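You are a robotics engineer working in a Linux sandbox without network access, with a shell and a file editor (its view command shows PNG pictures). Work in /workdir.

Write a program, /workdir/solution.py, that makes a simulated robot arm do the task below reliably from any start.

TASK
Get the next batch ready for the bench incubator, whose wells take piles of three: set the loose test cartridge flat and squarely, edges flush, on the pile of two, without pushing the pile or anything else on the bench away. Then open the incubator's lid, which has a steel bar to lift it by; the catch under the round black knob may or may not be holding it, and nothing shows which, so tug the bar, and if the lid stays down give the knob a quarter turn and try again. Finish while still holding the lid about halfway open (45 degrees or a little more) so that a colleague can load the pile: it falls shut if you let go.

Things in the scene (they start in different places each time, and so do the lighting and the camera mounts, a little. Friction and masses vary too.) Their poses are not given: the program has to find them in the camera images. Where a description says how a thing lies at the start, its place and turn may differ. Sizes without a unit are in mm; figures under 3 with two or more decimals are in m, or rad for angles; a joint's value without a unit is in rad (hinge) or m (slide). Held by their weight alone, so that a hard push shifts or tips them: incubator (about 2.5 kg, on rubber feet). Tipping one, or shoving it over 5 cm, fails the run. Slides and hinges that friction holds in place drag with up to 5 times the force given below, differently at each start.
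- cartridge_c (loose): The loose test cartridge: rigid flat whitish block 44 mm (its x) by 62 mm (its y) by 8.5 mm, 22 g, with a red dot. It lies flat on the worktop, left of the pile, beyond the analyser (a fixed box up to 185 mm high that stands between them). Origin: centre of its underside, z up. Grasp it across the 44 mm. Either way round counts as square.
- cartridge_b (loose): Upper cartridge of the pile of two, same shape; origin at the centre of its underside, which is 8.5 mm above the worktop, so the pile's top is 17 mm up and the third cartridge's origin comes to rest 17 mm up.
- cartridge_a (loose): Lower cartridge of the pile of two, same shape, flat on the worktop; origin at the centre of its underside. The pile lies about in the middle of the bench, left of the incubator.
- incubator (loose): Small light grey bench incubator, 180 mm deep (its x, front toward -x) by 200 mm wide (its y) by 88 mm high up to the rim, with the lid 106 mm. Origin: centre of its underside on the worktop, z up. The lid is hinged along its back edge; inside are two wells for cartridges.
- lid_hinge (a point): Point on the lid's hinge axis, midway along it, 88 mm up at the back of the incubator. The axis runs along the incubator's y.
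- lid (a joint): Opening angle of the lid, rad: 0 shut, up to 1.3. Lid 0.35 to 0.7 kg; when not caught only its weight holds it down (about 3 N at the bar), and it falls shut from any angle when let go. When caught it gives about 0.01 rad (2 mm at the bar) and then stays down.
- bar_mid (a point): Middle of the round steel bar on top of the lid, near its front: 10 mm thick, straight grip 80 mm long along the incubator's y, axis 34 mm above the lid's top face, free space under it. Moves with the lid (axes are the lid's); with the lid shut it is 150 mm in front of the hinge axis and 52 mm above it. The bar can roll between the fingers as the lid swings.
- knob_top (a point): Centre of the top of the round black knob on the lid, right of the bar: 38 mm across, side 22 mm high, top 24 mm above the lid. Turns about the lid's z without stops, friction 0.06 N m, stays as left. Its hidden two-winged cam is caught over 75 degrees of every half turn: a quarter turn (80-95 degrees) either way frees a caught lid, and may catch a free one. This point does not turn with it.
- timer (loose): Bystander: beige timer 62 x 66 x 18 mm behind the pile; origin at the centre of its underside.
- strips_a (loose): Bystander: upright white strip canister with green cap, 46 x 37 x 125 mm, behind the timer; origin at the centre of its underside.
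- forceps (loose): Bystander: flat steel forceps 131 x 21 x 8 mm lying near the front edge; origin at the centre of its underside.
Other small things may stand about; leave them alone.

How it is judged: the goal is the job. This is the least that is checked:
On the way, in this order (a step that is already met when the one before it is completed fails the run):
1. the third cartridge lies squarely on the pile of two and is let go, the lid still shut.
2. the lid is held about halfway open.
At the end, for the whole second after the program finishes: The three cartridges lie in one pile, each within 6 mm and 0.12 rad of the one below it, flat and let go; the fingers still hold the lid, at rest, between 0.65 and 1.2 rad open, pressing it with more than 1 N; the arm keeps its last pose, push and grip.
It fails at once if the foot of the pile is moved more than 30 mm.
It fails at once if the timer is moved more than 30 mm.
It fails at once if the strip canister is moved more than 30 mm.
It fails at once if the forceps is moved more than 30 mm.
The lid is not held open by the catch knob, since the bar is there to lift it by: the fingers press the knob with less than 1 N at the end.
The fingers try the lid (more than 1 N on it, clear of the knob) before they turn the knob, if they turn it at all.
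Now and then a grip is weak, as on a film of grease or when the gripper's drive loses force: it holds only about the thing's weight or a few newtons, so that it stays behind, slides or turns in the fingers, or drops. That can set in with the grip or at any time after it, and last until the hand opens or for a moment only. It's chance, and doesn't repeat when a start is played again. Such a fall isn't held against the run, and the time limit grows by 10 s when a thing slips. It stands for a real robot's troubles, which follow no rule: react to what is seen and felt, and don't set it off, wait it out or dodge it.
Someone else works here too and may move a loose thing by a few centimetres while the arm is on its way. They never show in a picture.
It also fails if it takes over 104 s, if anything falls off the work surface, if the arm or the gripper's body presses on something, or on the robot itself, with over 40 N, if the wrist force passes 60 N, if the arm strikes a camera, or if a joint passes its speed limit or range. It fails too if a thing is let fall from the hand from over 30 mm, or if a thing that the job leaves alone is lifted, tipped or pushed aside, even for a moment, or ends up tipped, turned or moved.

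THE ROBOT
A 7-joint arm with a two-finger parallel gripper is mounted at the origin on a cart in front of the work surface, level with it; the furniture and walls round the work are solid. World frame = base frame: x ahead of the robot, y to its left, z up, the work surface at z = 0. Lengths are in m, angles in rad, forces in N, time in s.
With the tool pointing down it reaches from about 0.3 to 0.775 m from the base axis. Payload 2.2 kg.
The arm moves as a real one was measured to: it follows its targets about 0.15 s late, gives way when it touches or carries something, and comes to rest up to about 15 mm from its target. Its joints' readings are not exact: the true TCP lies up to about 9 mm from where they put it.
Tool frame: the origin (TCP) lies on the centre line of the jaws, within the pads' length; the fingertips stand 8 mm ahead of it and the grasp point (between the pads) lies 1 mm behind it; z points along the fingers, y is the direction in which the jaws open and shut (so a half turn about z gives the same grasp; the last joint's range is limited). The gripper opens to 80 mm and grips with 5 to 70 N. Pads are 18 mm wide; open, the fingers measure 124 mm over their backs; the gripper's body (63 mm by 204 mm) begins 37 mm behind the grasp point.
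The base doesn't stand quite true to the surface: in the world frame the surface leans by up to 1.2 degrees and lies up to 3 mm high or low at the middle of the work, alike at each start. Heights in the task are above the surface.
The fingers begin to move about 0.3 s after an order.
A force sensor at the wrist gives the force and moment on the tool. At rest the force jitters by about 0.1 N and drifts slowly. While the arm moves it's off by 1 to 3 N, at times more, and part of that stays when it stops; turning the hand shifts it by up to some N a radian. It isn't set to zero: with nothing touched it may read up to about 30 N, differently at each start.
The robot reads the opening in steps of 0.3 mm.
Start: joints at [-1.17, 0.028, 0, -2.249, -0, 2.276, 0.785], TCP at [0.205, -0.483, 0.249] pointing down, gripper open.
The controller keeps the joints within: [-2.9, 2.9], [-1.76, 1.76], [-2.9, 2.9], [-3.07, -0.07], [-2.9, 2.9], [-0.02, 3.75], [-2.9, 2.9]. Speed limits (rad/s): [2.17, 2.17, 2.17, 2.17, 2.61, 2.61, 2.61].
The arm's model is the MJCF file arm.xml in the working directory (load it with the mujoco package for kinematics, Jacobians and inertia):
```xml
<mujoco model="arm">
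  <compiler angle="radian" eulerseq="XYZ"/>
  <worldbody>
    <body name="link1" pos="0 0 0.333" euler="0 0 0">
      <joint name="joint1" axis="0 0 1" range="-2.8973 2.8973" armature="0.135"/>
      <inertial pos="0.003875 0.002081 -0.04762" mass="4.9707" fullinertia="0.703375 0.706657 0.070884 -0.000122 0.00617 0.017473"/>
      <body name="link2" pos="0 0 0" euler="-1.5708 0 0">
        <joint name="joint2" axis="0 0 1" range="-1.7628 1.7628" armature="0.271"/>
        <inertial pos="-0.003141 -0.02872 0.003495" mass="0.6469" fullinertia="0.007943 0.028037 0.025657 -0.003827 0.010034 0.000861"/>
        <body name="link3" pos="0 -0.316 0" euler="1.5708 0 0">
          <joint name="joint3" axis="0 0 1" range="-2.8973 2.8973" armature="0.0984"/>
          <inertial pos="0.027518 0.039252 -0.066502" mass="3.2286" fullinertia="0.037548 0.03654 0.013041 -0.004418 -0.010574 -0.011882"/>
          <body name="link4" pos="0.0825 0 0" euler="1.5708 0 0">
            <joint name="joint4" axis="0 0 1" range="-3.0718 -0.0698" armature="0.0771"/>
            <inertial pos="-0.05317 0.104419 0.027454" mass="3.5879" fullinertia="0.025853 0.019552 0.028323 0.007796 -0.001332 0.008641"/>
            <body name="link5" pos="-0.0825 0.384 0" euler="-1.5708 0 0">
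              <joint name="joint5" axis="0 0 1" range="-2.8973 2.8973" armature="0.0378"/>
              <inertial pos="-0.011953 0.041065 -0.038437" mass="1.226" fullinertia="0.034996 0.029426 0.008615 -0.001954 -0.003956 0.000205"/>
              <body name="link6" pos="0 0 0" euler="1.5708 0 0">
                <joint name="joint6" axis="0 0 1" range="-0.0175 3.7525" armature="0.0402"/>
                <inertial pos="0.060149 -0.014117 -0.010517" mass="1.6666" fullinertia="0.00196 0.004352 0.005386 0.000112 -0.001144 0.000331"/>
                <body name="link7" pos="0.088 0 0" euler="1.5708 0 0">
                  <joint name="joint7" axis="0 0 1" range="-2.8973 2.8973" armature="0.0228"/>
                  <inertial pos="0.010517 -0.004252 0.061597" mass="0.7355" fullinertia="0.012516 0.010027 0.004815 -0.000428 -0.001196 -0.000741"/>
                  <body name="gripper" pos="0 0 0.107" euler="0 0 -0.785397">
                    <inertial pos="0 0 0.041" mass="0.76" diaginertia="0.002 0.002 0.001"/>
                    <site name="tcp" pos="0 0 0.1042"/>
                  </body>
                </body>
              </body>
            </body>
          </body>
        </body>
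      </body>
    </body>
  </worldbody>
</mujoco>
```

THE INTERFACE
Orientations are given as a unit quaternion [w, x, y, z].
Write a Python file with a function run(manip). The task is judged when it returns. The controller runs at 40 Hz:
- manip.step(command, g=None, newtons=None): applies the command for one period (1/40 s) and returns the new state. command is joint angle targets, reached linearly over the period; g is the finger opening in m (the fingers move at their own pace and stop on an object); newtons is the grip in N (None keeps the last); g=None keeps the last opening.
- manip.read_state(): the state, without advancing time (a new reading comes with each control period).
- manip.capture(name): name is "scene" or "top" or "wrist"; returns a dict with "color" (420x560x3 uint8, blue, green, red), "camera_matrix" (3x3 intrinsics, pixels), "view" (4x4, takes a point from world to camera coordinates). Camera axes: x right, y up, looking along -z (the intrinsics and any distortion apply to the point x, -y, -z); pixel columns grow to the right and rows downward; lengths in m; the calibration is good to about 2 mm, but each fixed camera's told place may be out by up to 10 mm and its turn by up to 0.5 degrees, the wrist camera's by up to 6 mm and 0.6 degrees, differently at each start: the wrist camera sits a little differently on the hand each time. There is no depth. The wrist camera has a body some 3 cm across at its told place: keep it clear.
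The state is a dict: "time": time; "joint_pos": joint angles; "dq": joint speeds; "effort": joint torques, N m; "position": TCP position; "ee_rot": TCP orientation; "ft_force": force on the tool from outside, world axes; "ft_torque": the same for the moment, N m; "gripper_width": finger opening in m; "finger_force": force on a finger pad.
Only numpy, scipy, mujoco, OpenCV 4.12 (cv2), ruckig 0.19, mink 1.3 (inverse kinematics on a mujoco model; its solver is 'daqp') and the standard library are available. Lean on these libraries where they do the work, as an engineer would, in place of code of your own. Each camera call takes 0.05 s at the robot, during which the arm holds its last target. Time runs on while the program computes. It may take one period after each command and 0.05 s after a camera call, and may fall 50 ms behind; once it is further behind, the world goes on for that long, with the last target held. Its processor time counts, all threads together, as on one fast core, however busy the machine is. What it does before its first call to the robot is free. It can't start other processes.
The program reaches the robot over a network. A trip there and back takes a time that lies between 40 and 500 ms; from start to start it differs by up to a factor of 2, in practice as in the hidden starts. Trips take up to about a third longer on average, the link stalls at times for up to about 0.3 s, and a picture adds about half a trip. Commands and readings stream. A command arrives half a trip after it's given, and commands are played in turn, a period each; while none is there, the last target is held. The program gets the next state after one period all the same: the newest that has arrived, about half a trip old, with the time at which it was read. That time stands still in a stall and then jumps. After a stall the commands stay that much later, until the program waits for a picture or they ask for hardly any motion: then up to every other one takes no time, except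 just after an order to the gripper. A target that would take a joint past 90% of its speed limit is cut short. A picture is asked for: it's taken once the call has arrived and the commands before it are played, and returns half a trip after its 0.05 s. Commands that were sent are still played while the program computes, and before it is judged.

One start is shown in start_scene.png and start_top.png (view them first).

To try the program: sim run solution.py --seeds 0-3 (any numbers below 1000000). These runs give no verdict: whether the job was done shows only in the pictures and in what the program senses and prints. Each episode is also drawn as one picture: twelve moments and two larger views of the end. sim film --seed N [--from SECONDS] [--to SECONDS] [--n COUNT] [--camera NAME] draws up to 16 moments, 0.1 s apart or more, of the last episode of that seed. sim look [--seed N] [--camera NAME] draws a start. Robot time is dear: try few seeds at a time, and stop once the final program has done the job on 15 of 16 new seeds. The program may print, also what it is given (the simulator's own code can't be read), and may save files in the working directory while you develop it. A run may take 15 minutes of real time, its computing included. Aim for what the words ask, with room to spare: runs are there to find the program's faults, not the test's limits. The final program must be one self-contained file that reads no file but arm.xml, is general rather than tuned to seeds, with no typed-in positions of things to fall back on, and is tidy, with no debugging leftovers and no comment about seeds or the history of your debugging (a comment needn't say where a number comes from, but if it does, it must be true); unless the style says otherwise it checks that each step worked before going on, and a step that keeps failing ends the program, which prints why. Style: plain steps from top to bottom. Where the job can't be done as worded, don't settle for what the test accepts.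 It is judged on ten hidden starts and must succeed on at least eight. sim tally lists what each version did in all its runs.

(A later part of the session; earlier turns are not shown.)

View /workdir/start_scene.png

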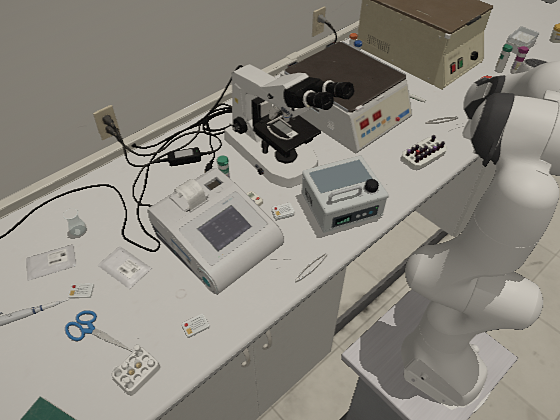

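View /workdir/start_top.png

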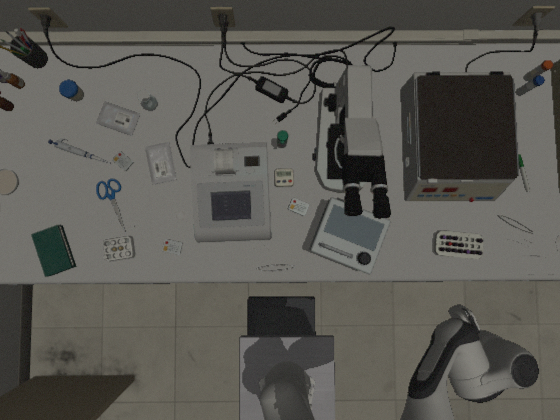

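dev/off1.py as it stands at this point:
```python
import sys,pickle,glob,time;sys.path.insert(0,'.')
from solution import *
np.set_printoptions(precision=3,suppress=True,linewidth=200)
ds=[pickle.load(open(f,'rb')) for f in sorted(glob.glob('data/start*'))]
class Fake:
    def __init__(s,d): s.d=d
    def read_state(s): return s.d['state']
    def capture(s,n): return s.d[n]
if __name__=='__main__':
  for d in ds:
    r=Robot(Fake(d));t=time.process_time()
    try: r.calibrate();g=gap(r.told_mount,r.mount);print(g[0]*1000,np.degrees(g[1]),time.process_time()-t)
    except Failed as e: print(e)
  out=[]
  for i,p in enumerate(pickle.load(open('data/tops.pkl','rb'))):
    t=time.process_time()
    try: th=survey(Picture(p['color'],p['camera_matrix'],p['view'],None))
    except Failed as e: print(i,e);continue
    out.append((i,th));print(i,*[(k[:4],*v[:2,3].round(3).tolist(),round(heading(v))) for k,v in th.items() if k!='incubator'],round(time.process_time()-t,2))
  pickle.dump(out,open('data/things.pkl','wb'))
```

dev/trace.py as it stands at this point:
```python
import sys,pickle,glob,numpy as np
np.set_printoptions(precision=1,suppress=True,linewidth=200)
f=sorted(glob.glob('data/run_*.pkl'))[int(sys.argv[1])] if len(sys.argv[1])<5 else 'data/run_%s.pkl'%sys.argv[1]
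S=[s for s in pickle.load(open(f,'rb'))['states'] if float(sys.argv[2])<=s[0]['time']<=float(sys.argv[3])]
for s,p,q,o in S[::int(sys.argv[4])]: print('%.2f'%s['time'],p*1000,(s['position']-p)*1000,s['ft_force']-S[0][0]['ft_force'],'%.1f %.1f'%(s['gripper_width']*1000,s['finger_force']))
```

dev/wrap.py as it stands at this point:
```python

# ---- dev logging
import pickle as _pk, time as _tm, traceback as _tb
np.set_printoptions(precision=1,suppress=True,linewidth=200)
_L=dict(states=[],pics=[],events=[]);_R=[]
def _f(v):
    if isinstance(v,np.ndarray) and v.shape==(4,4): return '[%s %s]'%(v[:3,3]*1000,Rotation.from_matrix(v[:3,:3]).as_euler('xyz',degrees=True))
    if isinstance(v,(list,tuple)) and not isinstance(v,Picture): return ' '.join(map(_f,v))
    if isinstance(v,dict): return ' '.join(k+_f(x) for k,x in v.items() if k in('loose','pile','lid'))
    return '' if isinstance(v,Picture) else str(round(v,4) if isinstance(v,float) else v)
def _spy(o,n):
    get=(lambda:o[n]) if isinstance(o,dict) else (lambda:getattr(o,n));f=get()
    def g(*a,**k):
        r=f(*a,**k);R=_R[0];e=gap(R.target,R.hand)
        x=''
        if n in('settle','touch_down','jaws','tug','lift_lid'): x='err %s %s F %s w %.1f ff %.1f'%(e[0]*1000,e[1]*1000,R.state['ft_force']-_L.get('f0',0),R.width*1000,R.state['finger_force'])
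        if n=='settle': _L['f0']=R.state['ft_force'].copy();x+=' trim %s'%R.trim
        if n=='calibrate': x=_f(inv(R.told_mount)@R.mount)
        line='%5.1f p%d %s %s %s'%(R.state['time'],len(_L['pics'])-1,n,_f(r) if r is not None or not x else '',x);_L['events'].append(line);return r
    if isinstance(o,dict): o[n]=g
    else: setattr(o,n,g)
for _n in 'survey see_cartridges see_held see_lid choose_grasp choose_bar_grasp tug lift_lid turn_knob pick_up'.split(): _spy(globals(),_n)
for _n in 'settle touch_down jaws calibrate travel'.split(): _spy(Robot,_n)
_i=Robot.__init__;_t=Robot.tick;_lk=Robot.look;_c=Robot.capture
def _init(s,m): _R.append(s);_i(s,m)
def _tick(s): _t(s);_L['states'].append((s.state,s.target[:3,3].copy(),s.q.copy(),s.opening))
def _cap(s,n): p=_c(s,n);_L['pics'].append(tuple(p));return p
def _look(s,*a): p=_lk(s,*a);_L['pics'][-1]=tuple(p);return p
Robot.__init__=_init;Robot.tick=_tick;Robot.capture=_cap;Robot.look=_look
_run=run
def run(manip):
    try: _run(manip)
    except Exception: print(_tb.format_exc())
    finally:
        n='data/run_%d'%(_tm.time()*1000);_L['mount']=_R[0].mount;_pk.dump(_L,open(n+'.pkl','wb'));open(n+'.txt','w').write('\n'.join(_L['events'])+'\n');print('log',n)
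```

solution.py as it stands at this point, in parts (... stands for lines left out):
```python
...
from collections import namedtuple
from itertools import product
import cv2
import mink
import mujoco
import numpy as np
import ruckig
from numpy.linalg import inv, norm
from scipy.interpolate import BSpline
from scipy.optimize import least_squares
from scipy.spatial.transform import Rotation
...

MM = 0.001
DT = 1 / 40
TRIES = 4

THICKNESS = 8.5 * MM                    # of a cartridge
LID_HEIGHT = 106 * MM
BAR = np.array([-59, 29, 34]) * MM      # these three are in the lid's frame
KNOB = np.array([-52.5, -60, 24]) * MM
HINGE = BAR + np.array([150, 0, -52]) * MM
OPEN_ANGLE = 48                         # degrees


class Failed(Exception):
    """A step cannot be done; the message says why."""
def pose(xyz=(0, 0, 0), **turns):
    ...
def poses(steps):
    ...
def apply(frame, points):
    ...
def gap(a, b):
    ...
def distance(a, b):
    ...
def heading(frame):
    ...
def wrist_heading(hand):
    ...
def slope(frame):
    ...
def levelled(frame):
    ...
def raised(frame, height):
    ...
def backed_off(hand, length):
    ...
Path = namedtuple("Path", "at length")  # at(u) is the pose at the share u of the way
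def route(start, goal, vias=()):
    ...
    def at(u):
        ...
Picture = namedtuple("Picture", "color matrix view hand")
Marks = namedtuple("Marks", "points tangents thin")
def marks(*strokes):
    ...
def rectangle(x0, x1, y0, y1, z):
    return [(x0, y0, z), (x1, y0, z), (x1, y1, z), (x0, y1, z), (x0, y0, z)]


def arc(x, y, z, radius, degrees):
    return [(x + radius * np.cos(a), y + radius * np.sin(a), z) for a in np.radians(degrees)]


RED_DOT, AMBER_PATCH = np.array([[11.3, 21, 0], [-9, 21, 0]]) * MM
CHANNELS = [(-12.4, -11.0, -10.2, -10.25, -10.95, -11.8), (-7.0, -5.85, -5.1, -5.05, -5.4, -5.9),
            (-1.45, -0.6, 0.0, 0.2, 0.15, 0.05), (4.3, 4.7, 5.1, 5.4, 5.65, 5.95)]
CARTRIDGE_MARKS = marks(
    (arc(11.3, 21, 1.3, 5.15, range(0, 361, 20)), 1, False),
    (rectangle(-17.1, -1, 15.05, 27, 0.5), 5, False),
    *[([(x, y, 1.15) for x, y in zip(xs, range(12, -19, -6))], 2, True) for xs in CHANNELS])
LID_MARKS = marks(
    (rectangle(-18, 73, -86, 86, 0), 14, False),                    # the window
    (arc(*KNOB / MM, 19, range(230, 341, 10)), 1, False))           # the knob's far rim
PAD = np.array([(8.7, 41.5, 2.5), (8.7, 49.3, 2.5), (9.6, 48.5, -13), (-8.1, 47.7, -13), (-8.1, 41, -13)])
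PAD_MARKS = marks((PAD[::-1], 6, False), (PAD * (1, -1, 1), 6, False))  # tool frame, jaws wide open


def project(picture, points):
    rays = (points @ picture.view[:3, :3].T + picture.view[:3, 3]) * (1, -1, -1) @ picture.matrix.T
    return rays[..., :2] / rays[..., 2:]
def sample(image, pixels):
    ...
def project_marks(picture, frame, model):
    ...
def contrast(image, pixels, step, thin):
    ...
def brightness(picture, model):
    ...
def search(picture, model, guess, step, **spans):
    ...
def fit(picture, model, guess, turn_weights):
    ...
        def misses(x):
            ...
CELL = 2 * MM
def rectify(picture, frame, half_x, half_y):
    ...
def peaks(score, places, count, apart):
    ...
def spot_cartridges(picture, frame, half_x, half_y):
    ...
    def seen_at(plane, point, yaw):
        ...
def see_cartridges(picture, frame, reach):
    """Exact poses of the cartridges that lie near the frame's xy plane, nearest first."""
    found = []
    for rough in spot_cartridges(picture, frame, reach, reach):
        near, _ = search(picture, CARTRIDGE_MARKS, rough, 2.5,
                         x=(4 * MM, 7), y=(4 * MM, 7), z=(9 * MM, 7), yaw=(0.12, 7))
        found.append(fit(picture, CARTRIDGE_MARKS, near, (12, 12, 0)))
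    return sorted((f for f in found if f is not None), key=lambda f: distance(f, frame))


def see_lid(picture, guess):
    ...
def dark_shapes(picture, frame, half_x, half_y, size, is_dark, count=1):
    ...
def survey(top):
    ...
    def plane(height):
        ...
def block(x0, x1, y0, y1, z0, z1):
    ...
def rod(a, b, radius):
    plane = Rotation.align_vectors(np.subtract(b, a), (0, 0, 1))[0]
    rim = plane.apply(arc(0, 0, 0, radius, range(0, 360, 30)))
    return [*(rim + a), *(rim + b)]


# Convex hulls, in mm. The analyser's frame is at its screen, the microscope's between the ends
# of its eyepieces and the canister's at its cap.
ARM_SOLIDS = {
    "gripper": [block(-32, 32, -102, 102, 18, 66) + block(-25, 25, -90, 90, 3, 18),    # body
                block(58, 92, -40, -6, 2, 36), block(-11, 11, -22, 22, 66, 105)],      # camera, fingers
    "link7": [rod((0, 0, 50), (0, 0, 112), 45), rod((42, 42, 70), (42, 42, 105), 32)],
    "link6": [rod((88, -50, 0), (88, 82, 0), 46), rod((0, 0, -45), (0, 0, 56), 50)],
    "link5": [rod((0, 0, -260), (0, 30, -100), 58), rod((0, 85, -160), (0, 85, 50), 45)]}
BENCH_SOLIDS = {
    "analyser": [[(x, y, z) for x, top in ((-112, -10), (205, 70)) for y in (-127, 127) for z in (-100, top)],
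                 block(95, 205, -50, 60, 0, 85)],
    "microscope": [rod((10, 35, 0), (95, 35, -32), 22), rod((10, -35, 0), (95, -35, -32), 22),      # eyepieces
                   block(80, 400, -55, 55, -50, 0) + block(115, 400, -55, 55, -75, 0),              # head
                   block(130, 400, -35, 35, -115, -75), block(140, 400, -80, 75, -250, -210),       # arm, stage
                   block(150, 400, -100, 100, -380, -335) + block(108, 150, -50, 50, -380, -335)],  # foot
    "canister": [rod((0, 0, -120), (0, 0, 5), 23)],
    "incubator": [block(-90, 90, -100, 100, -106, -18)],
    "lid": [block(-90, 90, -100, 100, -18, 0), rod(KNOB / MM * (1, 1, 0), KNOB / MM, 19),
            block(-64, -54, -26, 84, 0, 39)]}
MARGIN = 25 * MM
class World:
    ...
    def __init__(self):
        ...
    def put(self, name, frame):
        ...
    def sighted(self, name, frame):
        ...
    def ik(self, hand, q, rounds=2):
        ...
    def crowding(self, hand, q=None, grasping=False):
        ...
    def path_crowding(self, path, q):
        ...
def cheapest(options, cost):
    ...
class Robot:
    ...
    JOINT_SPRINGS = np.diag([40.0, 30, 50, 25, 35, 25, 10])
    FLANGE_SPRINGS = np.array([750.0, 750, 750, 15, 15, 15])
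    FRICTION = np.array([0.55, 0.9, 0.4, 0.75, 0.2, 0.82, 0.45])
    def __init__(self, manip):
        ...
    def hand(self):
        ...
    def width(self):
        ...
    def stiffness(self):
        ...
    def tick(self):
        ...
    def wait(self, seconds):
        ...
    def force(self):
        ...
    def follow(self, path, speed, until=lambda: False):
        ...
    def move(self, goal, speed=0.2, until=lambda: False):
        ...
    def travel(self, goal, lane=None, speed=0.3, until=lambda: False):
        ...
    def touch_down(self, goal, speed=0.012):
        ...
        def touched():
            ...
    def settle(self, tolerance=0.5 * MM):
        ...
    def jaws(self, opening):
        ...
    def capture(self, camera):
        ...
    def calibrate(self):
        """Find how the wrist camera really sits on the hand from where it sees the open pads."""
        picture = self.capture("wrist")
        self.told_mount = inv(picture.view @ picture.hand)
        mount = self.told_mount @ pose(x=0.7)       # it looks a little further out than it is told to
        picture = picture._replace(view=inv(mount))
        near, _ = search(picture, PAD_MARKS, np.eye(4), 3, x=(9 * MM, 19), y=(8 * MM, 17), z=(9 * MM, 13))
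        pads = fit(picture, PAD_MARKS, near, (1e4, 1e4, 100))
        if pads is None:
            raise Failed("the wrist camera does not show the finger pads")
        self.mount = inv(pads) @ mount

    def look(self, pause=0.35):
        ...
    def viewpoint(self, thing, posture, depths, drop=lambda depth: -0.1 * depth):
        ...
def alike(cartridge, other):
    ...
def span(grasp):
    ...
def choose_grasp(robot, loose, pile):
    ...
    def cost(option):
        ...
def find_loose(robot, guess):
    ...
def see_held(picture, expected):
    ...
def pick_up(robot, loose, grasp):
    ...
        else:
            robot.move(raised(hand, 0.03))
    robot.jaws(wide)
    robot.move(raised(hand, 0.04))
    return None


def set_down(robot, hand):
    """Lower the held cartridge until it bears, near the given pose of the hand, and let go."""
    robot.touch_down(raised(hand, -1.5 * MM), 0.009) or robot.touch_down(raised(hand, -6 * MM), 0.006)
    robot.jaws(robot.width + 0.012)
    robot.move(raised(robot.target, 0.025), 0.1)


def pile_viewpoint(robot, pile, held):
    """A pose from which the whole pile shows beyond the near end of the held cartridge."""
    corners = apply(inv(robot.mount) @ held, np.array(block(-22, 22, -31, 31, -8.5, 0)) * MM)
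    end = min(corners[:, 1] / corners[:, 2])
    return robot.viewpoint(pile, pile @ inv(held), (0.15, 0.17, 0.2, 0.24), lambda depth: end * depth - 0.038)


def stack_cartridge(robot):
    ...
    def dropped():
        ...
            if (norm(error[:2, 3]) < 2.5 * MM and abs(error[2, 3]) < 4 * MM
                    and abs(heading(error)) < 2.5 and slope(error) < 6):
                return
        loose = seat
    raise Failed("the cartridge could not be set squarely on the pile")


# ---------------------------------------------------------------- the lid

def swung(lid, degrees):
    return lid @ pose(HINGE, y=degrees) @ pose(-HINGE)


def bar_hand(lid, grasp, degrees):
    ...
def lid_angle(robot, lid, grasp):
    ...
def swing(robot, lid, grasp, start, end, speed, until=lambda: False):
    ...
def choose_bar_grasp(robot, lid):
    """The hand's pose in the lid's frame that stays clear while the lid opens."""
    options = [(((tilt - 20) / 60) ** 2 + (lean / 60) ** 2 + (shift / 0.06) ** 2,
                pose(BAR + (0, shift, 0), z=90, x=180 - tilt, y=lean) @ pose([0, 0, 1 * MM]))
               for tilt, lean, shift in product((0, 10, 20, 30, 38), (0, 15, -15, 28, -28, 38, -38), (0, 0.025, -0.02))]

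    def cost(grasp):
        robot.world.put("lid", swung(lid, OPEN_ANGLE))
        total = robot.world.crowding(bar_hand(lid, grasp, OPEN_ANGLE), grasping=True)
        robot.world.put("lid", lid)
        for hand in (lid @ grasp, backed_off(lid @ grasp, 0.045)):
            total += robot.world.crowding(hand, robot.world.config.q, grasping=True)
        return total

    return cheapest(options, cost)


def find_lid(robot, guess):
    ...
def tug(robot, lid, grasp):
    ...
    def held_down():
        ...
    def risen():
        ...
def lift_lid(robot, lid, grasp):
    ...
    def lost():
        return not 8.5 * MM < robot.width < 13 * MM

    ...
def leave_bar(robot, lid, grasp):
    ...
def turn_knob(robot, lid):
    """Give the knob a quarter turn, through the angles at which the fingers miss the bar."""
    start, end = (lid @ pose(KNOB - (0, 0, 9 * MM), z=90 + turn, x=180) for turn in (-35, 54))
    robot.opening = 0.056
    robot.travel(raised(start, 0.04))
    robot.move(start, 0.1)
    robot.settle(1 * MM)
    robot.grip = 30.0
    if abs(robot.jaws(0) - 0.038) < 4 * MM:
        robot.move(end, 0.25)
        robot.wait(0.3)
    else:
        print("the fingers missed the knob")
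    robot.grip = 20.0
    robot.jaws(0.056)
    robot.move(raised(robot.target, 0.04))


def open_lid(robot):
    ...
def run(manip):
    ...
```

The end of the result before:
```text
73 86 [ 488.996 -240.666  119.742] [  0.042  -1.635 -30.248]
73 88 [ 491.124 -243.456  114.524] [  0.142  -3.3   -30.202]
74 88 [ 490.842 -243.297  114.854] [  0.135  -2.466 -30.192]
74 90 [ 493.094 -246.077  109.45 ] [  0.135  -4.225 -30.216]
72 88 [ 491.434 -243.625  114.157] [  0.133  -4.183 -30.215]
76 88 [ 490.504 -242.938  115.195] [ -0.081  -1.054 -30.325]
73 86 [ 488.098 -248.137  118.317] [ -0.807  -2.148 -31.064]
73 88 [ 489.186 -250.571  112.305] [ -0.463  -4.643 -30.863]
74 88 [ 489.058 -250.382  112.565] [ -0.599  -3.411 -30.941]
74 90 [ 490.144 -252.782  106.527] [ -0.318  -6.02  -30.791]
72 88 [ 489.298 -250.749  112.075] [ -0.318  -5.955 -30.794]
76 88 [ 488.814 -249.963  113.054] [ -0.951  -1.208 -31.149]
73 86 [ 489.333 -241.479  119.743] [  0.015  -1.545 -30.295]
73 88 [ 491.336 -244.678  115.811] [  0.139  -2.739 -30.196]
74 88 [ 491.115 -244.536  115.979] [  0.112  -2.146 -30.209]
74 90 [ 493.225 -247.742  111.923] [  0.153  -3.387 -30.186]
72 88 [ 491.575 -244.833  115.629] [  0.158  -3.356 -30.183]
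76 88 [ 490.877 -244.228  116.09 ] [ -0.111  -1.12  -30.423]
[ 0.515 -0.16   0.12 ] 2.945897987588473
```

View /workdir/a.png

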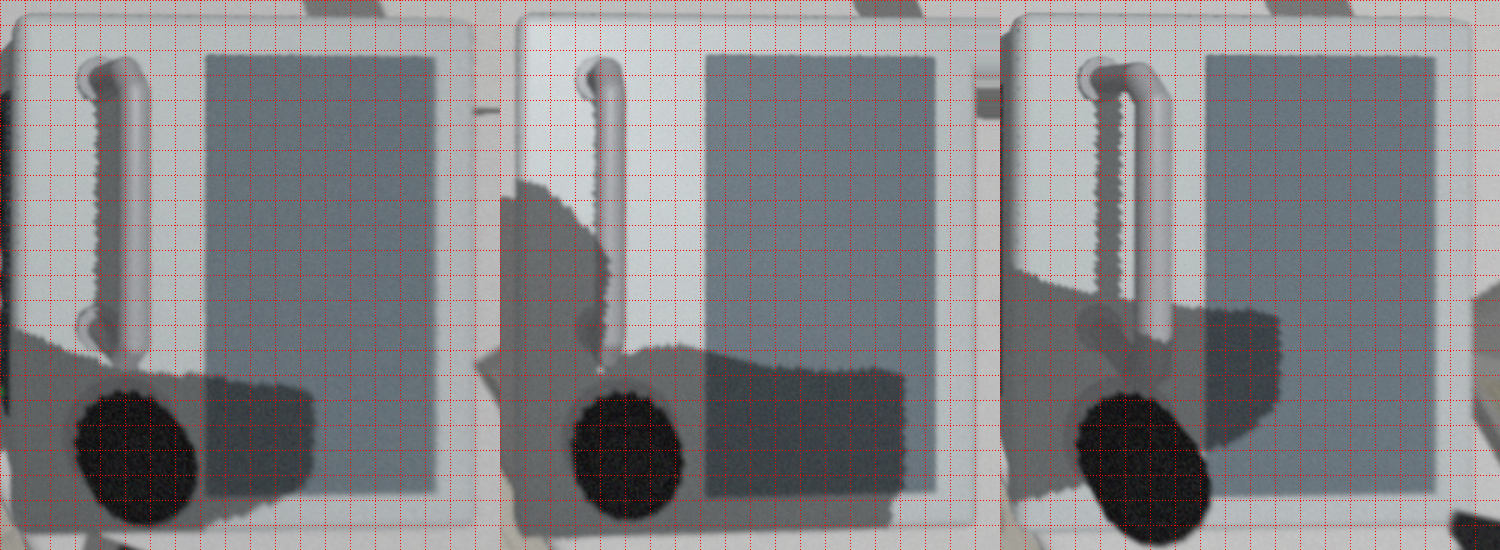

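```bash
cd /workdir; cat > dev/meas7.py <<'E'
import io,contextlib
with contextlib.redirect_stdout(io.StringIO()): exec(open('dev/meas6.py').read())
ls=S.least_squares;last=[]
def spy(*a,**k): r=ls(*a,**k);last.append(r.cost);return r
S.least_squares=spy
for x1 in (75,76,77,78,79,80):
    m=marks((rectangle(-18,x1,-88,88,0),14,False));o=[]
    for p in P:
        f=fit(p,m,see_lid(p,g),(1,1,0));f=fit(p,m,f,(1,1,0));o.append((round(last[-1],2),(f[:3,3]*1000).round(1),Rotation.from_matrix(f[:3,:3]).as_euler('xyz',degrees=True).round(1)))
    print(x1,*o)
m=marks((rectangle(-18,78,-88,88,0),14,False));ims=[];Fs=[fit(p,m,fit(p,m,see_lid(p,g),(1,1,0)),(1,1,0)) for p in P]
for z,ps in ((.034,zip(P+[Q],Fs+[Fs[0]])),(.024,zip(P,Fs))):
  for p,F in ps:
    X,Y=np.meshgrid(np.arange(-.08,-.02,.00025),np.arange(.1,-.1,-.00025))
    im=cv2.convertScaleAbs(sample(p.color,project(p,apply(F,np.dstack([X,Y,X*0+z])))),alpha=1.5);im[::40,::3]=(0,0,255);im[::3,::40]=(0,0,255);ims.append(im)
cv2.imwrite('a.png',np.hstack(ims))
E
python3 dev/meas7.py
```

View /workdir/a.png

```text
75 (np.float64(1.13), array([ 490.6, -243.1,  115.1]), array([  0.1,  -1.7, -30.2])) (np.float64(1.23), array([ 488.9, -250.2,  112.8]), array([ -0.8,  -2.3, -31.1])) (np.float64(0.89), array([ 491. , -244.4,  116.1]), array([  0. ,  -1.6, -30.3]))
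76 (np.float64(0.77), array([ 490.5, -242.9,  115.2]), array([ -0.1,  -1.1, -30.3])) (np.float64(0.75), array([ 488.8, -250. ,  113.1]), array([ -1. ,  -1.2, -31.1])) (np.float64(0.41), array([ 490.9, -244.2,  116.1]), array([ -0.1,  -1.1, -30.4]))
77 (np.float64(1.01), array([ 490.3, -242.8,  115.4]), array([ -0.2,  -0.4, -30.4])) (np.float64(1.07), array([ 488.7, -249.8,  113.2]), array([ -1.1,  -0.2, -31.2])) (np.float64(0.42), array([ 490.8, -244.1,  116.1]), array([ -0.2,  -0.7, -30.6]))
78 (np.float64(1.63), array([ 490.1, -242.6,  115.7]), array([ -0.2,   0.3, -30.4])) (np.float64(2.01), array([ 488.5, -249.6,  113.5]), array([ -1.2,   0.7, -31.3])) (np.float64(0.9), array([ 490.6, -243.9,  116.2]), array([ -0.3,  -0.2, -30.6]))
79 (np.float64(2.4), array([ 489.7, -242.5,  116.1]), array([ -0.2,   1. , -30.4])) (np.float64(2.93), array([ 488.3, -249.5,  113.9]), array([ -1.1,   1.8, -31.3])) (np.float64(1.68), array([ 490.4, -243.8,  116.4]), array([ -0.3,   0.3, -30.7]))
80 (np.float64(3.39), array([ 489. , -242.3,  117.1]), array([  0.1,   1.9, -30.2])) (np.float64(3.79), array([ 488.1, -249.4,  114.4]), array([ -1.1,   2.8, -31.2])) (np.float64(2.5), array([ 490.1, -243.6,  116.6]), array([ -0.3,   0.8, -30.7]))
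```

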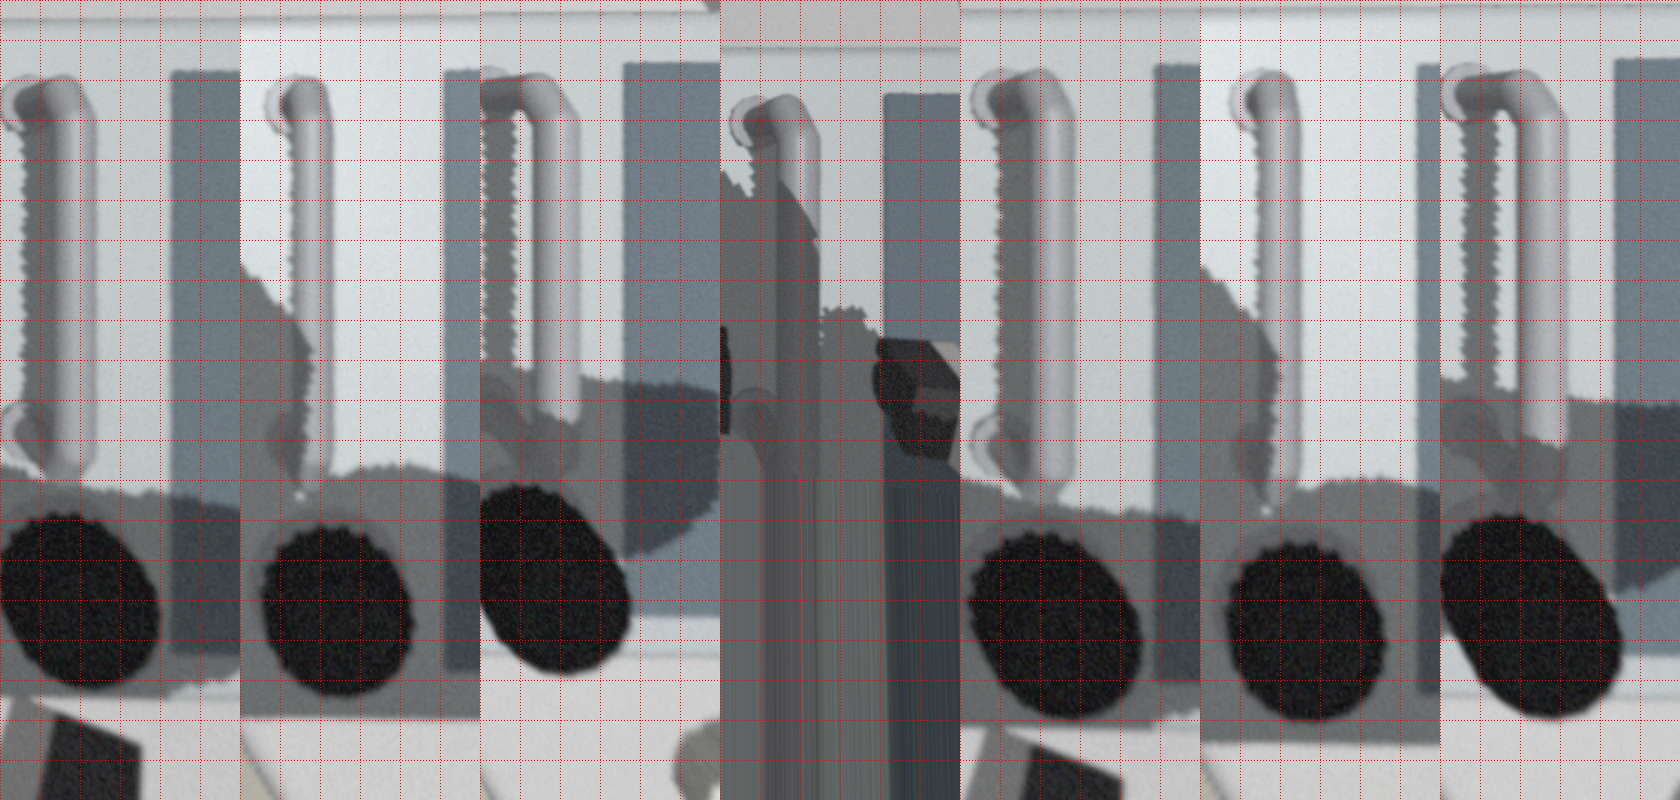

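```bash
cd /workdir; python3 - <<'E'
s=open('solution.py').read()
def rep(a,b,n=1):
    global s
    assert s.count(a)==n,(s.count(a),a)
    s=s.replace(a,b)
rep("[-59, 29, 34]","[-60, 29, 34]");rep("[-52.5, -60, 24]","[-53.5, -60, 24]");rep("rectangle(-18, 73, -86, 86, 0)","rectangle(-18, 76.2, -88, 88, 0)")
rep("block(-64, -54, -26, 84, 0, 39)","block(-65, -55, -26, 84, 0, 39)");rep('"lid": [block(-90, 90, -100, 100, -18, 0)','"lid": [block(-93, 90, -102, 102, -18, 0)')
rep('''        found.append(fit(picture, CARTRIDGE_MARKS, near, (12, 12, 0)))
''','''        exact = fit(picture, CARTRIDGE_MARKS, near, (10, 10, 0))
        if exact is not None and slope(inv(frame) @ exact) < 6:     # flat, within what a picture can tell
            exact = fit(picture, CARTRIDGE_MARKS, frame @ levelled(inv(frame) @ exact), (300, 300, 0))
        found.append(exact)
''')
open('solution.py','w').write(s)
E
cat > dev/an6.py <<'E'
import sys;sys.path.insert(0,'dev')
from off1 import *
L=pickle.load(open(sorted(glob.glob('data/run_*.pkl'))[0],'rb'));ims=[]
for i,g in ((2,(.492,.395,.012)),(5,(.492,.395,.012)),(6,(.492,.395,.012)),(7,(.492,.395,.032)),(8,(.426,.008,.022)),(9,(.426,.008,.056)),(12,(.426,.008,.038)),(13,(.426,.008,.031))):
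    p=Picture(*L['pics'][i]);f=see_cartridges(p,pose(g),.07)[0];print(i,f[:3,3]*1000,Rotation.from_matrix(f[:3,:3]).as_euler('xyz',degrees=True),'hand',p.hand[:3,3]*1000,(inv(p.hand)@f)[:3,3]*1000)
    if i==8: F=f
    if i in(8,12,13):
        X,Y=np.meshgrid(np.arange(-.025,.025,.0001),np.arange(.035,-.035,-.0001))
        im=cv2.convertScaleAbs(sample(p.color,project(p,apply(F,np.dstack([X,Y,X*0+.001])))),alpha=4,beta=-420);im[::50,::5]=(0,0,255);im[::5,::50]=(0,0,255);ims.append(im)
cv2.imwrite('a.png',np.hstack(ims))
E
python3 dev/an6.py;python3 dev/trace.py 0 21.8 25.5 6
```

View /workdir/a.png

```text
2 [492.428 394.764   9.444] [0.001 0.001 3.893] hand [523.285 375.932 124.163] [ 23.199 -27.167 114.852]
5 [491.191 394.833  12.247] [-0.001 -0.001  4.077] hand [492.636 386.293  42.351] [ 2.198 -0.827 31.238]
6 [491.034 394.917  12.691] [-0.006 -0.005  4.087] hand [491.345 386.383  26.422] [ 5.508  0.288 15.2  ]
7 [490.047 397.291  32.584] [-0.004 -0.007  3.636] hand [490.309 388.134  35.276] [8.349 0.352 4.618]
8 [426.943   8.13   21.395] [ 0.002  0.006 -0.63 ] hand [449.501 -46.257  85.467] [ 56.911 -22.941  61.699]
9 [425.113   7.009  56.314] [-0.007 -0.015 -0.553] hand [424.577  -2.155  59.38 ] [8.353 0.447 4.868]
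12 [426.696   8.335  38.398] [-0.007 -0.013 -0.773] hand [426.179  -0.892  41.222] [8.446 0.394 4.679]
13 [426.169  10.286  30.333] [ 0.     0.008 -0.949] hand [448.869 -43.657  87.195] [ 56.093 -23.334  54.476]
21.96 [426.2  -0.9  41.3] [-0.   0.  -0.1] [0. 0. 0.] 43.6 20.0
22.09 [426.2  -0.9  41.2] [-0.  0.  0.] [-0.1 -0.1  0.1] 43.6 20.0
22.15 [426.2  -0.9  40. ] [-0.   0.   1.2] [-0.2 -0.  -0.1] 43.6 20.0
22.41 [426.2  -0.9  38.6] [-0.   0.   2.6] [-0.  -0.1  0. ] 43.6 20.0
22.55 [426.3  -1.   37.3] [-0.1  0.   3.9] [-0.2 -0.1 -0.2] 43.6 20.0
22.70 [426.3  -1.   35.9] [-0.3  0.   4.8] [-0.1 -0.   0.2] 43.6 20.0
22.85 [426.3  -1.   34.6] [-0.9 -0.1  4.8] [ 0.2  0.2 -0. ] 43.6 20.0
23.00 [426.3  -1.   33.2] [-1.3 -0.2  4.7] [-0.5 -0.3  0.3] 43.6 20.0
23.16 [426.3  -1.   31.9] [-1.2 -0.1  4.7] [-0.4 -0.1  0.3] 43.6 20.0
23.31 [426.3  -1.   31.6] [-1.1 -0.1  3.7] [-0.5  0.   0.3] 43.6 20.0
23.45 [426.3  -1.   31.6] [-0.9 -0.1  2.9] [-0.9 -0.3  3. ] 43.6 20.0
23.60 [426.3  -1.   31.6] [-0.8 -0.1  2.9] [-0.8 -0.3  3.7] 43.6 20.0
23.73 [426.3  -1.   31.6] [-0.8 -0.1  2.9] [-1.2 -0.5  4.1] 43.6 20.0
23.89 [426.3  -1.   31.6] [-0.7 -0.1  2.9] [-1.1 -0.5  3.8] 43.6 20.0
24.06 [426.3  -1.   31.6] [-0.7 -0.1  2.9] [-0.2 -0.3  0.9] 43.9 1.7
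24.06 [426.3  -1.   31.6] [-0.7 -0.1  2.9] [-0.2 -0.3  0.9] 43.9 1.7
24.36 [426.3  -1.   31.6] [-0.9 -0.1  0.4] [-0.2 -0.4  0.6] 55.4 0.0
24.48 [426.3  -1.   31.6] [-0.7 -0.1  0.3] [-0.2 -0.5  0.6] 55.7 0.0
24.65 [426.3  -1.   33.3] [-0.6 -0.1 -1.4] [-0.3 -0.3  0.8] 55.7 0.0
24.81 [426.3  -1.   42.4] [ -0.6  -0.1 -10.5] [-0.3 -0.3  0.7] 55.7 0.0
24.95 [426.3  -1.   53. ] [ -0.2  -0.1 -20.6] [-0.4 -0.2  0. ] 55.7 0.0
25.11 [426.3  -1.   56.5] [  2.6   1.  -17.7] [-0.2 -0.1 -0.9] 55.7 0.0
25.25 [426.4  -1.2  56.7] [ 3.9  2.4 -7.1] [ 1.  -1.8  1. ] 55.7 0.0
25.40 [428.1  -4.5  59. ] [ 0.3  5.4 -1.6] [-0.2 -0.1  1. ] 55.7 0.0
```

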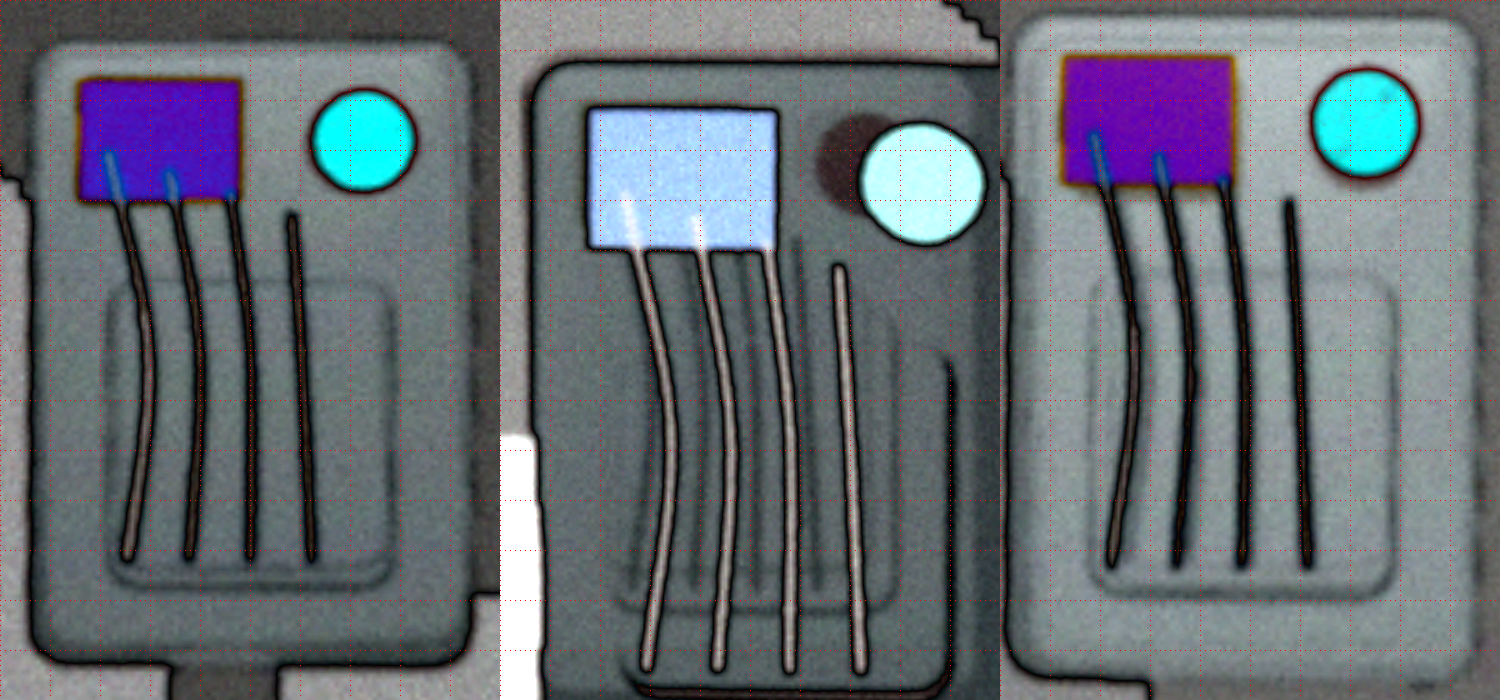

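```bash
cd /workdir; cat > dev/bundle.py <<'E'
import sys;sys.path.insert(0,'dev')
from off1 import *
import solution as S
L=pickle.load(open(sorted(glob.glob('data/run_*.pkl'))[0],'rb'));M0=pickle.load(open('data/he.pkl','rb'))[0]
_,p1=pickle.load(open('data/survey.pkl','rb'));_,p2=pickle.load(open('data/survey2.pkl','rb'));Mc=L['mount'];K=p2[3]['camera_matrix']
w=World();st=[s[0] for s in L['states']]
def sv(c): return Picture(c['color'],K,inv(Mc)@M0@c['view'],inv(M0@c['view'])),c['state']['joint_pos']
def rn(i):
    p=Picture(*L['pics'][i]);q=min(st,key=lambda s:norm(s['position']-p.hand[:3,3]))['joint_pos'];return p,q
def hits(p,model,F):
    im=brightness(p,model);px,ac=project_marks(p,F,model);o=np.arange(-2,2.1,.1);wd=np.where(model.thin,1.6,.8)[:,None,None]
    r=contrast(im,px[:,None]+ac[:,None]*o[:,None],ac[:,None]*wd,model.thin[:,None]);pk=r.max(1,keepdims=True);ww=np.clip(r-.6*pk,0,None)+1e-9
    return px+ac*(ww@o/ww.sum(1))[:,None],ac,(pk[:,0]>3)&np.all((px>3)&(px<[555,415]),1)
obs=[];base={}
for name,g,items in (('loose',(.492,.395,.012),[sv(p1[i]) for i in(12,13,17,18,19)]+[rn(i) for i in(2,4,5,6)]),('pile',(.426,.008,.022),[sv(p1[i]) for i in(5,6,7,8)]+[sv(p2[i]) for i in range(7,15)]+[rn(8)]),('top',(.426,.01,.031),[rn(13)])):
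    for p,q in items:
        f=see_cartridges(p,pose(g),.07)
        if f: obs.append((name,p,q,CARTRIDGE_MARKS,hits(p,CARTRIDGE_MARKS,f[0])));base[name]=f[0]
W=marks((rectangle(-18,76.2,-88,88,0),14,False))
for p,q in [rn(14)]+[sv(p2[i]) for i in(3,4)]+[rn(17)]+[sv(p2[i]) for i in(2,5)]:
    n=search(p,W,pose([.49,-.245,.114],z=-30.5),2.5,x=(.008,17),y=(.008,17),z=(.006,7),yaw=(.03,7))[0];f=fit(p,W,n,(300,300,0));f=n if f is None else f
    obs.append(('lid',p,q,W,hits(p,W,f)));base['lid']=f
p,q=rn(12);f=see_cartridges(p,pose([.426,.008,.038]),.07)[0];obs.append(('held',p,q,CARTRIDGE_MARKS,hits(p,CARTRIDGE_MARKS,f)));base['held']=f
names=list(base);print(len(obs))
def fk(q): w.config.update(q);return w.config.get_transform_frame_to_world('tcp','site').as_matrix()
P6=lambda x:poses(x[None]/1000)[0]
qc=[s for s in st if 23.6<s['time']<23.8][0]['joint_pos'];qh=q
def res(x,ff):
    M=M0@P6(x[:6]);dq=x[6:13]/1000;o=[];F={n:base[n]@P6(x[18+6*i:24+6*i]) for i,n in enumerate(names)}
    for n,p,q,m,(h,a,s) in obs:
        H=fk(q+dq)@inv(fk(q))@p.hand;c=apply(inv(H@M)@F[n],m.points*(1+x[14 if n=='lid' else 13]/1000))*[1,-1,-1];u=c[:,:2]/c[:,2:]
        u=u*(1+ff*x[16]/1000*(u**2).sum(1,keepdims=True))*K[0,0]*(1+ff*x[15]/1000)+K[:2,2];o.append(((u-h)*a).sum(1)*s*(.5 if n=='lid' else 1))
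    held=inv(fk(qh+dq))@F['held'];land=inv(F['top'])@fk(qc+dq)@held
    tip=inv(F['loose'])@fk(p1[18]['state']['joint_pos']+dq)
    ex=[held[1,3]*3000,held[0,0]*300,*(land[:3,3]*3000),(inv(F['pile'])@F['top'])[2,3]*2000-17,((tip[2,3]*1000-8)+8.5+x[17])*5]
    return np.r_[np.concatenate(o),dq*100,x[15:17]*1e-3,ex]
for ff in (0,1):
    r=least_squares(res,np.zeros(18+6*len(names)),loss='soft_l1',f_scale=.3,args=(ff,),x_scale='jac',max_nfev=40);x=r.x
    M=M0@P6(x[:6]);print('cost',r.cost,np.median(abs(r.fun)),'mount',x[:6],'pos',M[:3,3]*1000,'dq',x[6:13],'scale',x[13:15],'f,k',x[15:17],'tipgap',x[17],'ex',r.fun[-7:])
    for i,n in enumerate(names): F=base[n]@P6(x[18+6*i:24+6*i]);print(n,F[:3,3]*1000,Rotation.from_matrix(F[:3,:3]).as_euler('xyz',degrees=True))
    pickle.dump(M,open('data/M%d.pkl'%ff,'wb'))
print(Mc[:3,3]*1000)
E
python3 dev/bundle.py
```

```text
28
cost 33.510857841804 0.11944024770580058 mount [ -1.505   4.448  -0.25    0.076  -0.574 -22.836] pos [ 77.152 -24.748 -83.053] dq [ -2.603  -1.155   0.068  -0.177  24.917 -11.869 -24.292] scale [-14.955 -18.459] f,k [-0. -0.] tipgap -1.9157516927383802 ex [ 0.137  0.019 -0.07   0.445  0.065  0.158  0.032]
loose [488.985 394.861  11.858] [-1.144 -0.312  3.469]
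pile [424.648   7.622  21.593] [-0.864 -0.343 -1.296]
top [423.817   9.696  30.137] [-0.964  5.869 -1.916]
lid [ 486.302 -244.155  114.937] [ -0.551  -0.826 -31.371]
held [424.43    9.993  36.861] [-0.019 -2.083 -1.329]
cost 42.68818200335235 0.13714002733290398 mount [ -1.184   4.519   0.171  -0.12    1.475 -19.653] pos [ 77.361 -24.428 -83.426] dq [ -0.973  -1.398  -1.669   0.602  23.426  -8.789 -21.097] scale [-14.741 -16.653] f,k [ 6.63 -6.7 ] tipgap -1.6275191004997769 ex [ 0.589  0.083 -0.596 -0.135  0.181  0.614  5.271]
loose [490.405 395.131  11.827] [-1.32  -0.859  3.519]
pile [426.069   7.437  21.758] [-0.9   -0.586 -1.251]
top [425.209   9.429  30.527] [-1.482  6.194 -1.967]
lid [ 487.433 -245.144  115.105] [ -0.351  -1.    -31.311]
held [425.653   9.561  37.318] [-0.181 -1.694 -1.316]
[ 75.537 -24.525 -86.31 ]
```

```bash
cd /workdir; python3 - <<'E'
import sys;sys.path.insert(0,'dev')
from off1 import *
L=pickle.load(open(sorted(glob.glob('data/run_*.pkl'))[0],'rb'));Mc=L['mount'];M=pickle.load(open('data/M0.pkl','rb'))
N=Mc@pose(x=-.7);N[:3,3]=M[:3,3]-[0,0,.0007];print(apply(N@inv(Mc),PAD*MM)/MM,apply(N@inv(Mc),PAD*MM*[1,-1,1])/MM)
print(RED_DOT*.985/MM,np.array([-17.1,-1,15.05,27,5.15])*.985,np.array(CHANNELS)*.985,np.array([-18,76.2,88,-60,29,-53.5,-60])*.985)
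E
python3 - <<'E'
s=open('/workdir/solution.py').read()
def rep(a,b,n=1):
    global s
    assert s.count(a)==n,(s.count(a),a)
    s=s.replace(a,b)
rep("[-60, 29, 34]","[-59.2, 28.5, 34]");rep("[-53.5, -60, 24]","[-52.7, -59.2, 24]");rep("rectangle(-18, 76.2, -88, 88, 0)","rectangle(-17.7, 75, -86.7, 86.7, 0)")
a=s.index('RED_DOT, AMBER_PATCH =');b=s.index('LID_MARKS =')
s=s[:a]+'''RED_DOT, AMBER_PATCH = np.array([[11.1, 20.7, 0], [-8.9, 20.7, 0]]) * MM
CHANNELS = [(-12.2, -10.85, -10.05, -10.1, -10.8, -11.6), (-6.9, -5.75, -5.0, -4.95, -5.3, -5.8),
            (-1.45, -0.6, 0.0, 0.2, 0.15, 0.05), (4.25, 4.65, 5.0, 5.3, 5.55, 5.85)]
CARTRIDGE_MARKS = marks(
    (arc(11.1, 20.7, 0.1, 5.05, range(0, 361, 20)), 1, False),
    (rectangle(-16.85, -1, 14.8, 26.6, -0.7), 5, False),
    *[([(x, y, 0) for x, y in zip(xs, np.linspace(11.8, -17.7, 6))], 2, True) for xs in CHANNELS])
'''+s[b:]
rep('''PAD = np.array([(8.7, 41.5, 2.5), (8.7, 49.3, 2.5), (9.6, 48.5, -13), (-8.1, 47.7, -13), (-8.1, 41, -13)])''',
'''KNOB_MARKS = marks(                                                 # its outline, seen from the side of +x
    (arc(0, 0, 0, 19, range(90, 271, 10)), 1, False), (arc(0, 0, -22, 19, range(-60, 61, 10)), 1, False))
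PAD = np.array([(11.4, 41.5, 5.9), (11.4, 49.3, 5.9), (12.1, 48.5, -9.6), (-5.6, 47.7, -9.4), (-5.6, 41, -9.4)])''')
rep('''        self.told_mount = inv(picture.view @ picture.hand)
        mount = self.told_mount @ pose(x=0.7)       # it looks a little further out than it is told to
        picture = picture._replace(view=inv(mount))
''','''        self.told_mount = inv(picture.view @ picture.hand)
        picture = picture._replace(view=inv(self.told_mount))
''')
rep("inv(pads) @ mount","inv(pads) @ self.told_mount")
a=s.index('def pile_viewpoint');b=s.index('# ---------------------------------------------------------------- the lid')
s=s[:a]+'''def find_pile(robot, pile, held, lane=None, until=lambda: False):
    """Look at the pile past the near end of the held cartridge; again if it has been moved.
    Returns its pose, or None if until() cut the way short."""
    corners = apply(inv(robot.mount) @ held, np.array(block(-22, 22, -31, 31, -8.5, 0)) * MM)
    end = min(corners[:, 1] / corners[:, 2])
    for _ in range(TRIES):
        hand = robot.viewpoint(pile, pile @ inv(held), (0.15, 0.17, 0.2, 0.24), lambda depth: end * depth - 0.038)
        if robot.travel(hand, lane, 0.22 if lane else 0.3, until):
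            return None
        lane = None
        found = [c for c in see_cartridges(robot.look(), pile, 0.1) if abs(c[2, 3] - pile[2, 3]) < 0.015]
        if not found:
            pile = pose(-0.025 * hand[:3, 0] * (1, 1, 0)) @ pile    # behind the held one, perhaps
            continue
        expected, pile = pile, robot.world.sighted("pile", alike(levelled(found[0]), pile))
        if distance(expected, pile) < 0.02:
            return pile
    raise Failed("the pile is nowhere to be seen")


def rehearse(robot, pile, grasp):
    """With the hand empty, see the pile both as it will be seen with the cartridge held, and from
    just above the place of setting down. The difference takes out the errors of the joints."""
    robot.opening = 0.08
    for _ in range(TRIES):
        pile = find_pile(robot, pile, inv(grasp))
        robot.move(raised(pile @ grasp, 0.04))
        robot.move(raised(pile @ grasp, 0.022))
        near = see_cartridges(robot.settle(3 * MM), pile, 0.06)
        robot.move(raised(pile @ grasp, 0.045))
        if near and distance(near[0], pile) < 9 * MM:
            return inv(pile) @ alike(levelled(near[0]), pile)
    raise Failed("the pile cannot be made out from close by")


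def stack_cartridge(robot):
    """Step 1: set the loose cartridge squarely on the pile."""
    world = robot.world
    grasp, loose, pile = choose_grasp(robot, world.things["loose"], world.things["pile"])
    correction = rehearse(robot, pile, grasp)
    pile = world.things["pile"]
    lane = world.things["analyser"][0, 3] - 0.175   # over bare worktop, where a fallen cartridge can be fetched

    def dropped():
        return robot.width < 0.035

    for _ in range(TRIES + 1):
        # Pick it up, by another grasp if it has come to lie where the planned one has no room.
        found = find_loose(robot, loose)
        loose = cheapest([(0, alike(found, loose)), (0.2, alike(found, loose) @ pose(z=180))],
                         lambda way_round: world.crowding(way_round @ grasp))
        if world.crowding(loose @ grasp) > 1:
            planned = pile @ grasp
            grasp, loose, pile = choose_grasp(robot, loose, pile)
            if norm(gap(planned, pile @ grasp)[1]) > 0.5:
                correction = np.eye(4)
        if span(grasp) > 0.05:
            print("the hand has no room across the 44 mm; gripping across the 62 mm")
        held = pick_up(robot, loose, grasp)
        if held is None:
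            print("the cartridge moved or did not come up well; trying again")
            continue

        # Carry it over, and line it up just above the pile by where it now sits in the hand.
        found = find_pile(robot, pile, held, lane if distance(loose, pile) > 0.15 else None, dropped)
        if found is not None:
            pile, viewpoint = found, robot.target
            seat = raised(pile @ correction, THICKNESS)
            for height in (0.025, 0.008, 0.008):
                robot.move(raised(seat @ inv(held), height), 0.12, dropped)
                before, held = held, see_held(robot.settle() if height < 0.01 else robot.look(0.1), held)
                if dropped() or held is None or (height < 0.01 and distance(before, held) < 0.6 * MM):
                    break
        if dropped():
            print("the cartridge slipped out of the fingers; fetching it")
            loose = pose([*robot.hand[:2, 3], THICKNESS])
            robot.move(raised(robot.target, 0.02))
            robot.jaws(0.064)
            continue
        if held is None:
            print("the cartridge turned in the fingers; putting it down to grip it afresh")
            robot.move(raised(robot.target, 0.03))
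            robot.travel(raised(loose @ grasp, 0.05), lane, 0.22)
            if not robot.touch_down(raised(loose @ grasp, 0.005), 0.02):
                lower(robot, loose @ grasp)
            let_go(robot)
            continue

        # Set it down, and check it from where the pile was seen.
        lower(robot, seat @ inv(held))
        let_go(robot)
        robot.move(viewpoint)
        found = see_cartridges(robot.look(), seat, 0.1)
        if found:
            error = inv(raised(pile, THICKNESS)) @ alike(found[0], seat)
            print(f"cartridge set down: off by {np.round(error[:3, 3] / MM, 1)} mm, {heading(error):.1f} degrees")
            if (norm(error[:2, 3]) < 2.5 * MM and abs(error[2, 3]) < 4 * MM
                    and abs(heading(error)) < 2.5 and slope(error) < 6):
                return
        loose = seat
    raise Failed("the cartridge could not be set squarely on the pile")


'''+s[b:]
rep('''def set_down(robot, hand):
    """Lower the held cartridge until it bears, near the given pose of the hand, and let go."""
    robot.touch_down(raised(hand, -1.5 * MM), 0.009) or robot.touch_down(raised(hand, -6 * MM), 0.006)
    robot.jaws''','''def lower(robot, hand):
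    """Lower the held cartridge until it bears, at or just below the given pose of the hand."""
    if not robot.touch_down(raised(hand, -1.5 * MM), 0.009):
        robot.touch_down(raised(hand, -6 * MM), 0.006)


def let_go(robot):
    robot.jaws''')
rep('''    start, end = (lid @ pose(KNOB - (0, 0, 9 * MM), z=90 + turn, x=180) for turn in (-35, 54))
    robot.opening = 0.056
    robot.travel(raised(start, 0.04))
    robot.move(start, 0.1)
''','''    knob = lid @ pose(KNOB, z=55)
    robot.opening = 0.06
    robot.travel(knob @ pose([0, 0, 0.03], x=180))
    seen, clearness = search(robot.look(), KNOB_MARKS, knob @ pose(z=17), 2, x=(12 * MM, 25), y=(12 * MM, 25))
    if clearness < 0.15:
        raise Failed("the wrist camera does not show the knob")
    knob[:3, 3] = seen[:3, 3]
    start, end = (knob @ pose([0, 0, -9 * MM], z=turn, x=180) for turn in (0, 89))
    robot.move(raised(start, 0.025))
    robot.move(start, 0.1)
''')
rep("robot.jaws(0.056)\n    robot.move(raised(robot.target, 0.04))","robot.jaws(0.054)\n    robot.move(raised(robot.target, 0.04))")
rep('pose([0, 0, 1 * MM]))','pose([0, 0, 2 * MM]))')
rep("return not 8.5 * MM < robot.width < 13 * MM","return robot.width < 8 * MM")
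open('/workdir/solution.py','w').write(s)
E
sed -i "s/turn_knob pick_up'/turn_knob pick_up rehearse'/" dev/wrap.py
```

```text
[[  9.234  41.264   4.243]
 [  9.234  49.064   4.244]
 [ 10.324  48.266 -11.244]
 [ -7.375  47.466 -11.46 ]
 [ -7.375  40.766 -11.461]] [[  9.235 -41.736   4.231]
 [  9.235 -49.536   4.23 ]
 [ 10.324 -48.734 -11.258]
 [ -7.374 -47.934 -11.474]
 [ -7.374 -41.234 -11.473]]
[11.131 20.685  0.   ] [-16.844  -0.985  14.824  26.595   5.073] [[-12.214 -10.835 -10.047 -10.096 -10.786 -11.623]
 [ -6.895  -5.762  -5.023  -4.974  -5.319  -5.812]
 [ -1.428  -0.591   0.      0.197   0.148   0.049]
 [  4.236   4.63    5.023   5.319   5.565   5.861]] [-17.73   75.057  86.68  -59.1    28.565 -52.697 -59.1  ]
```

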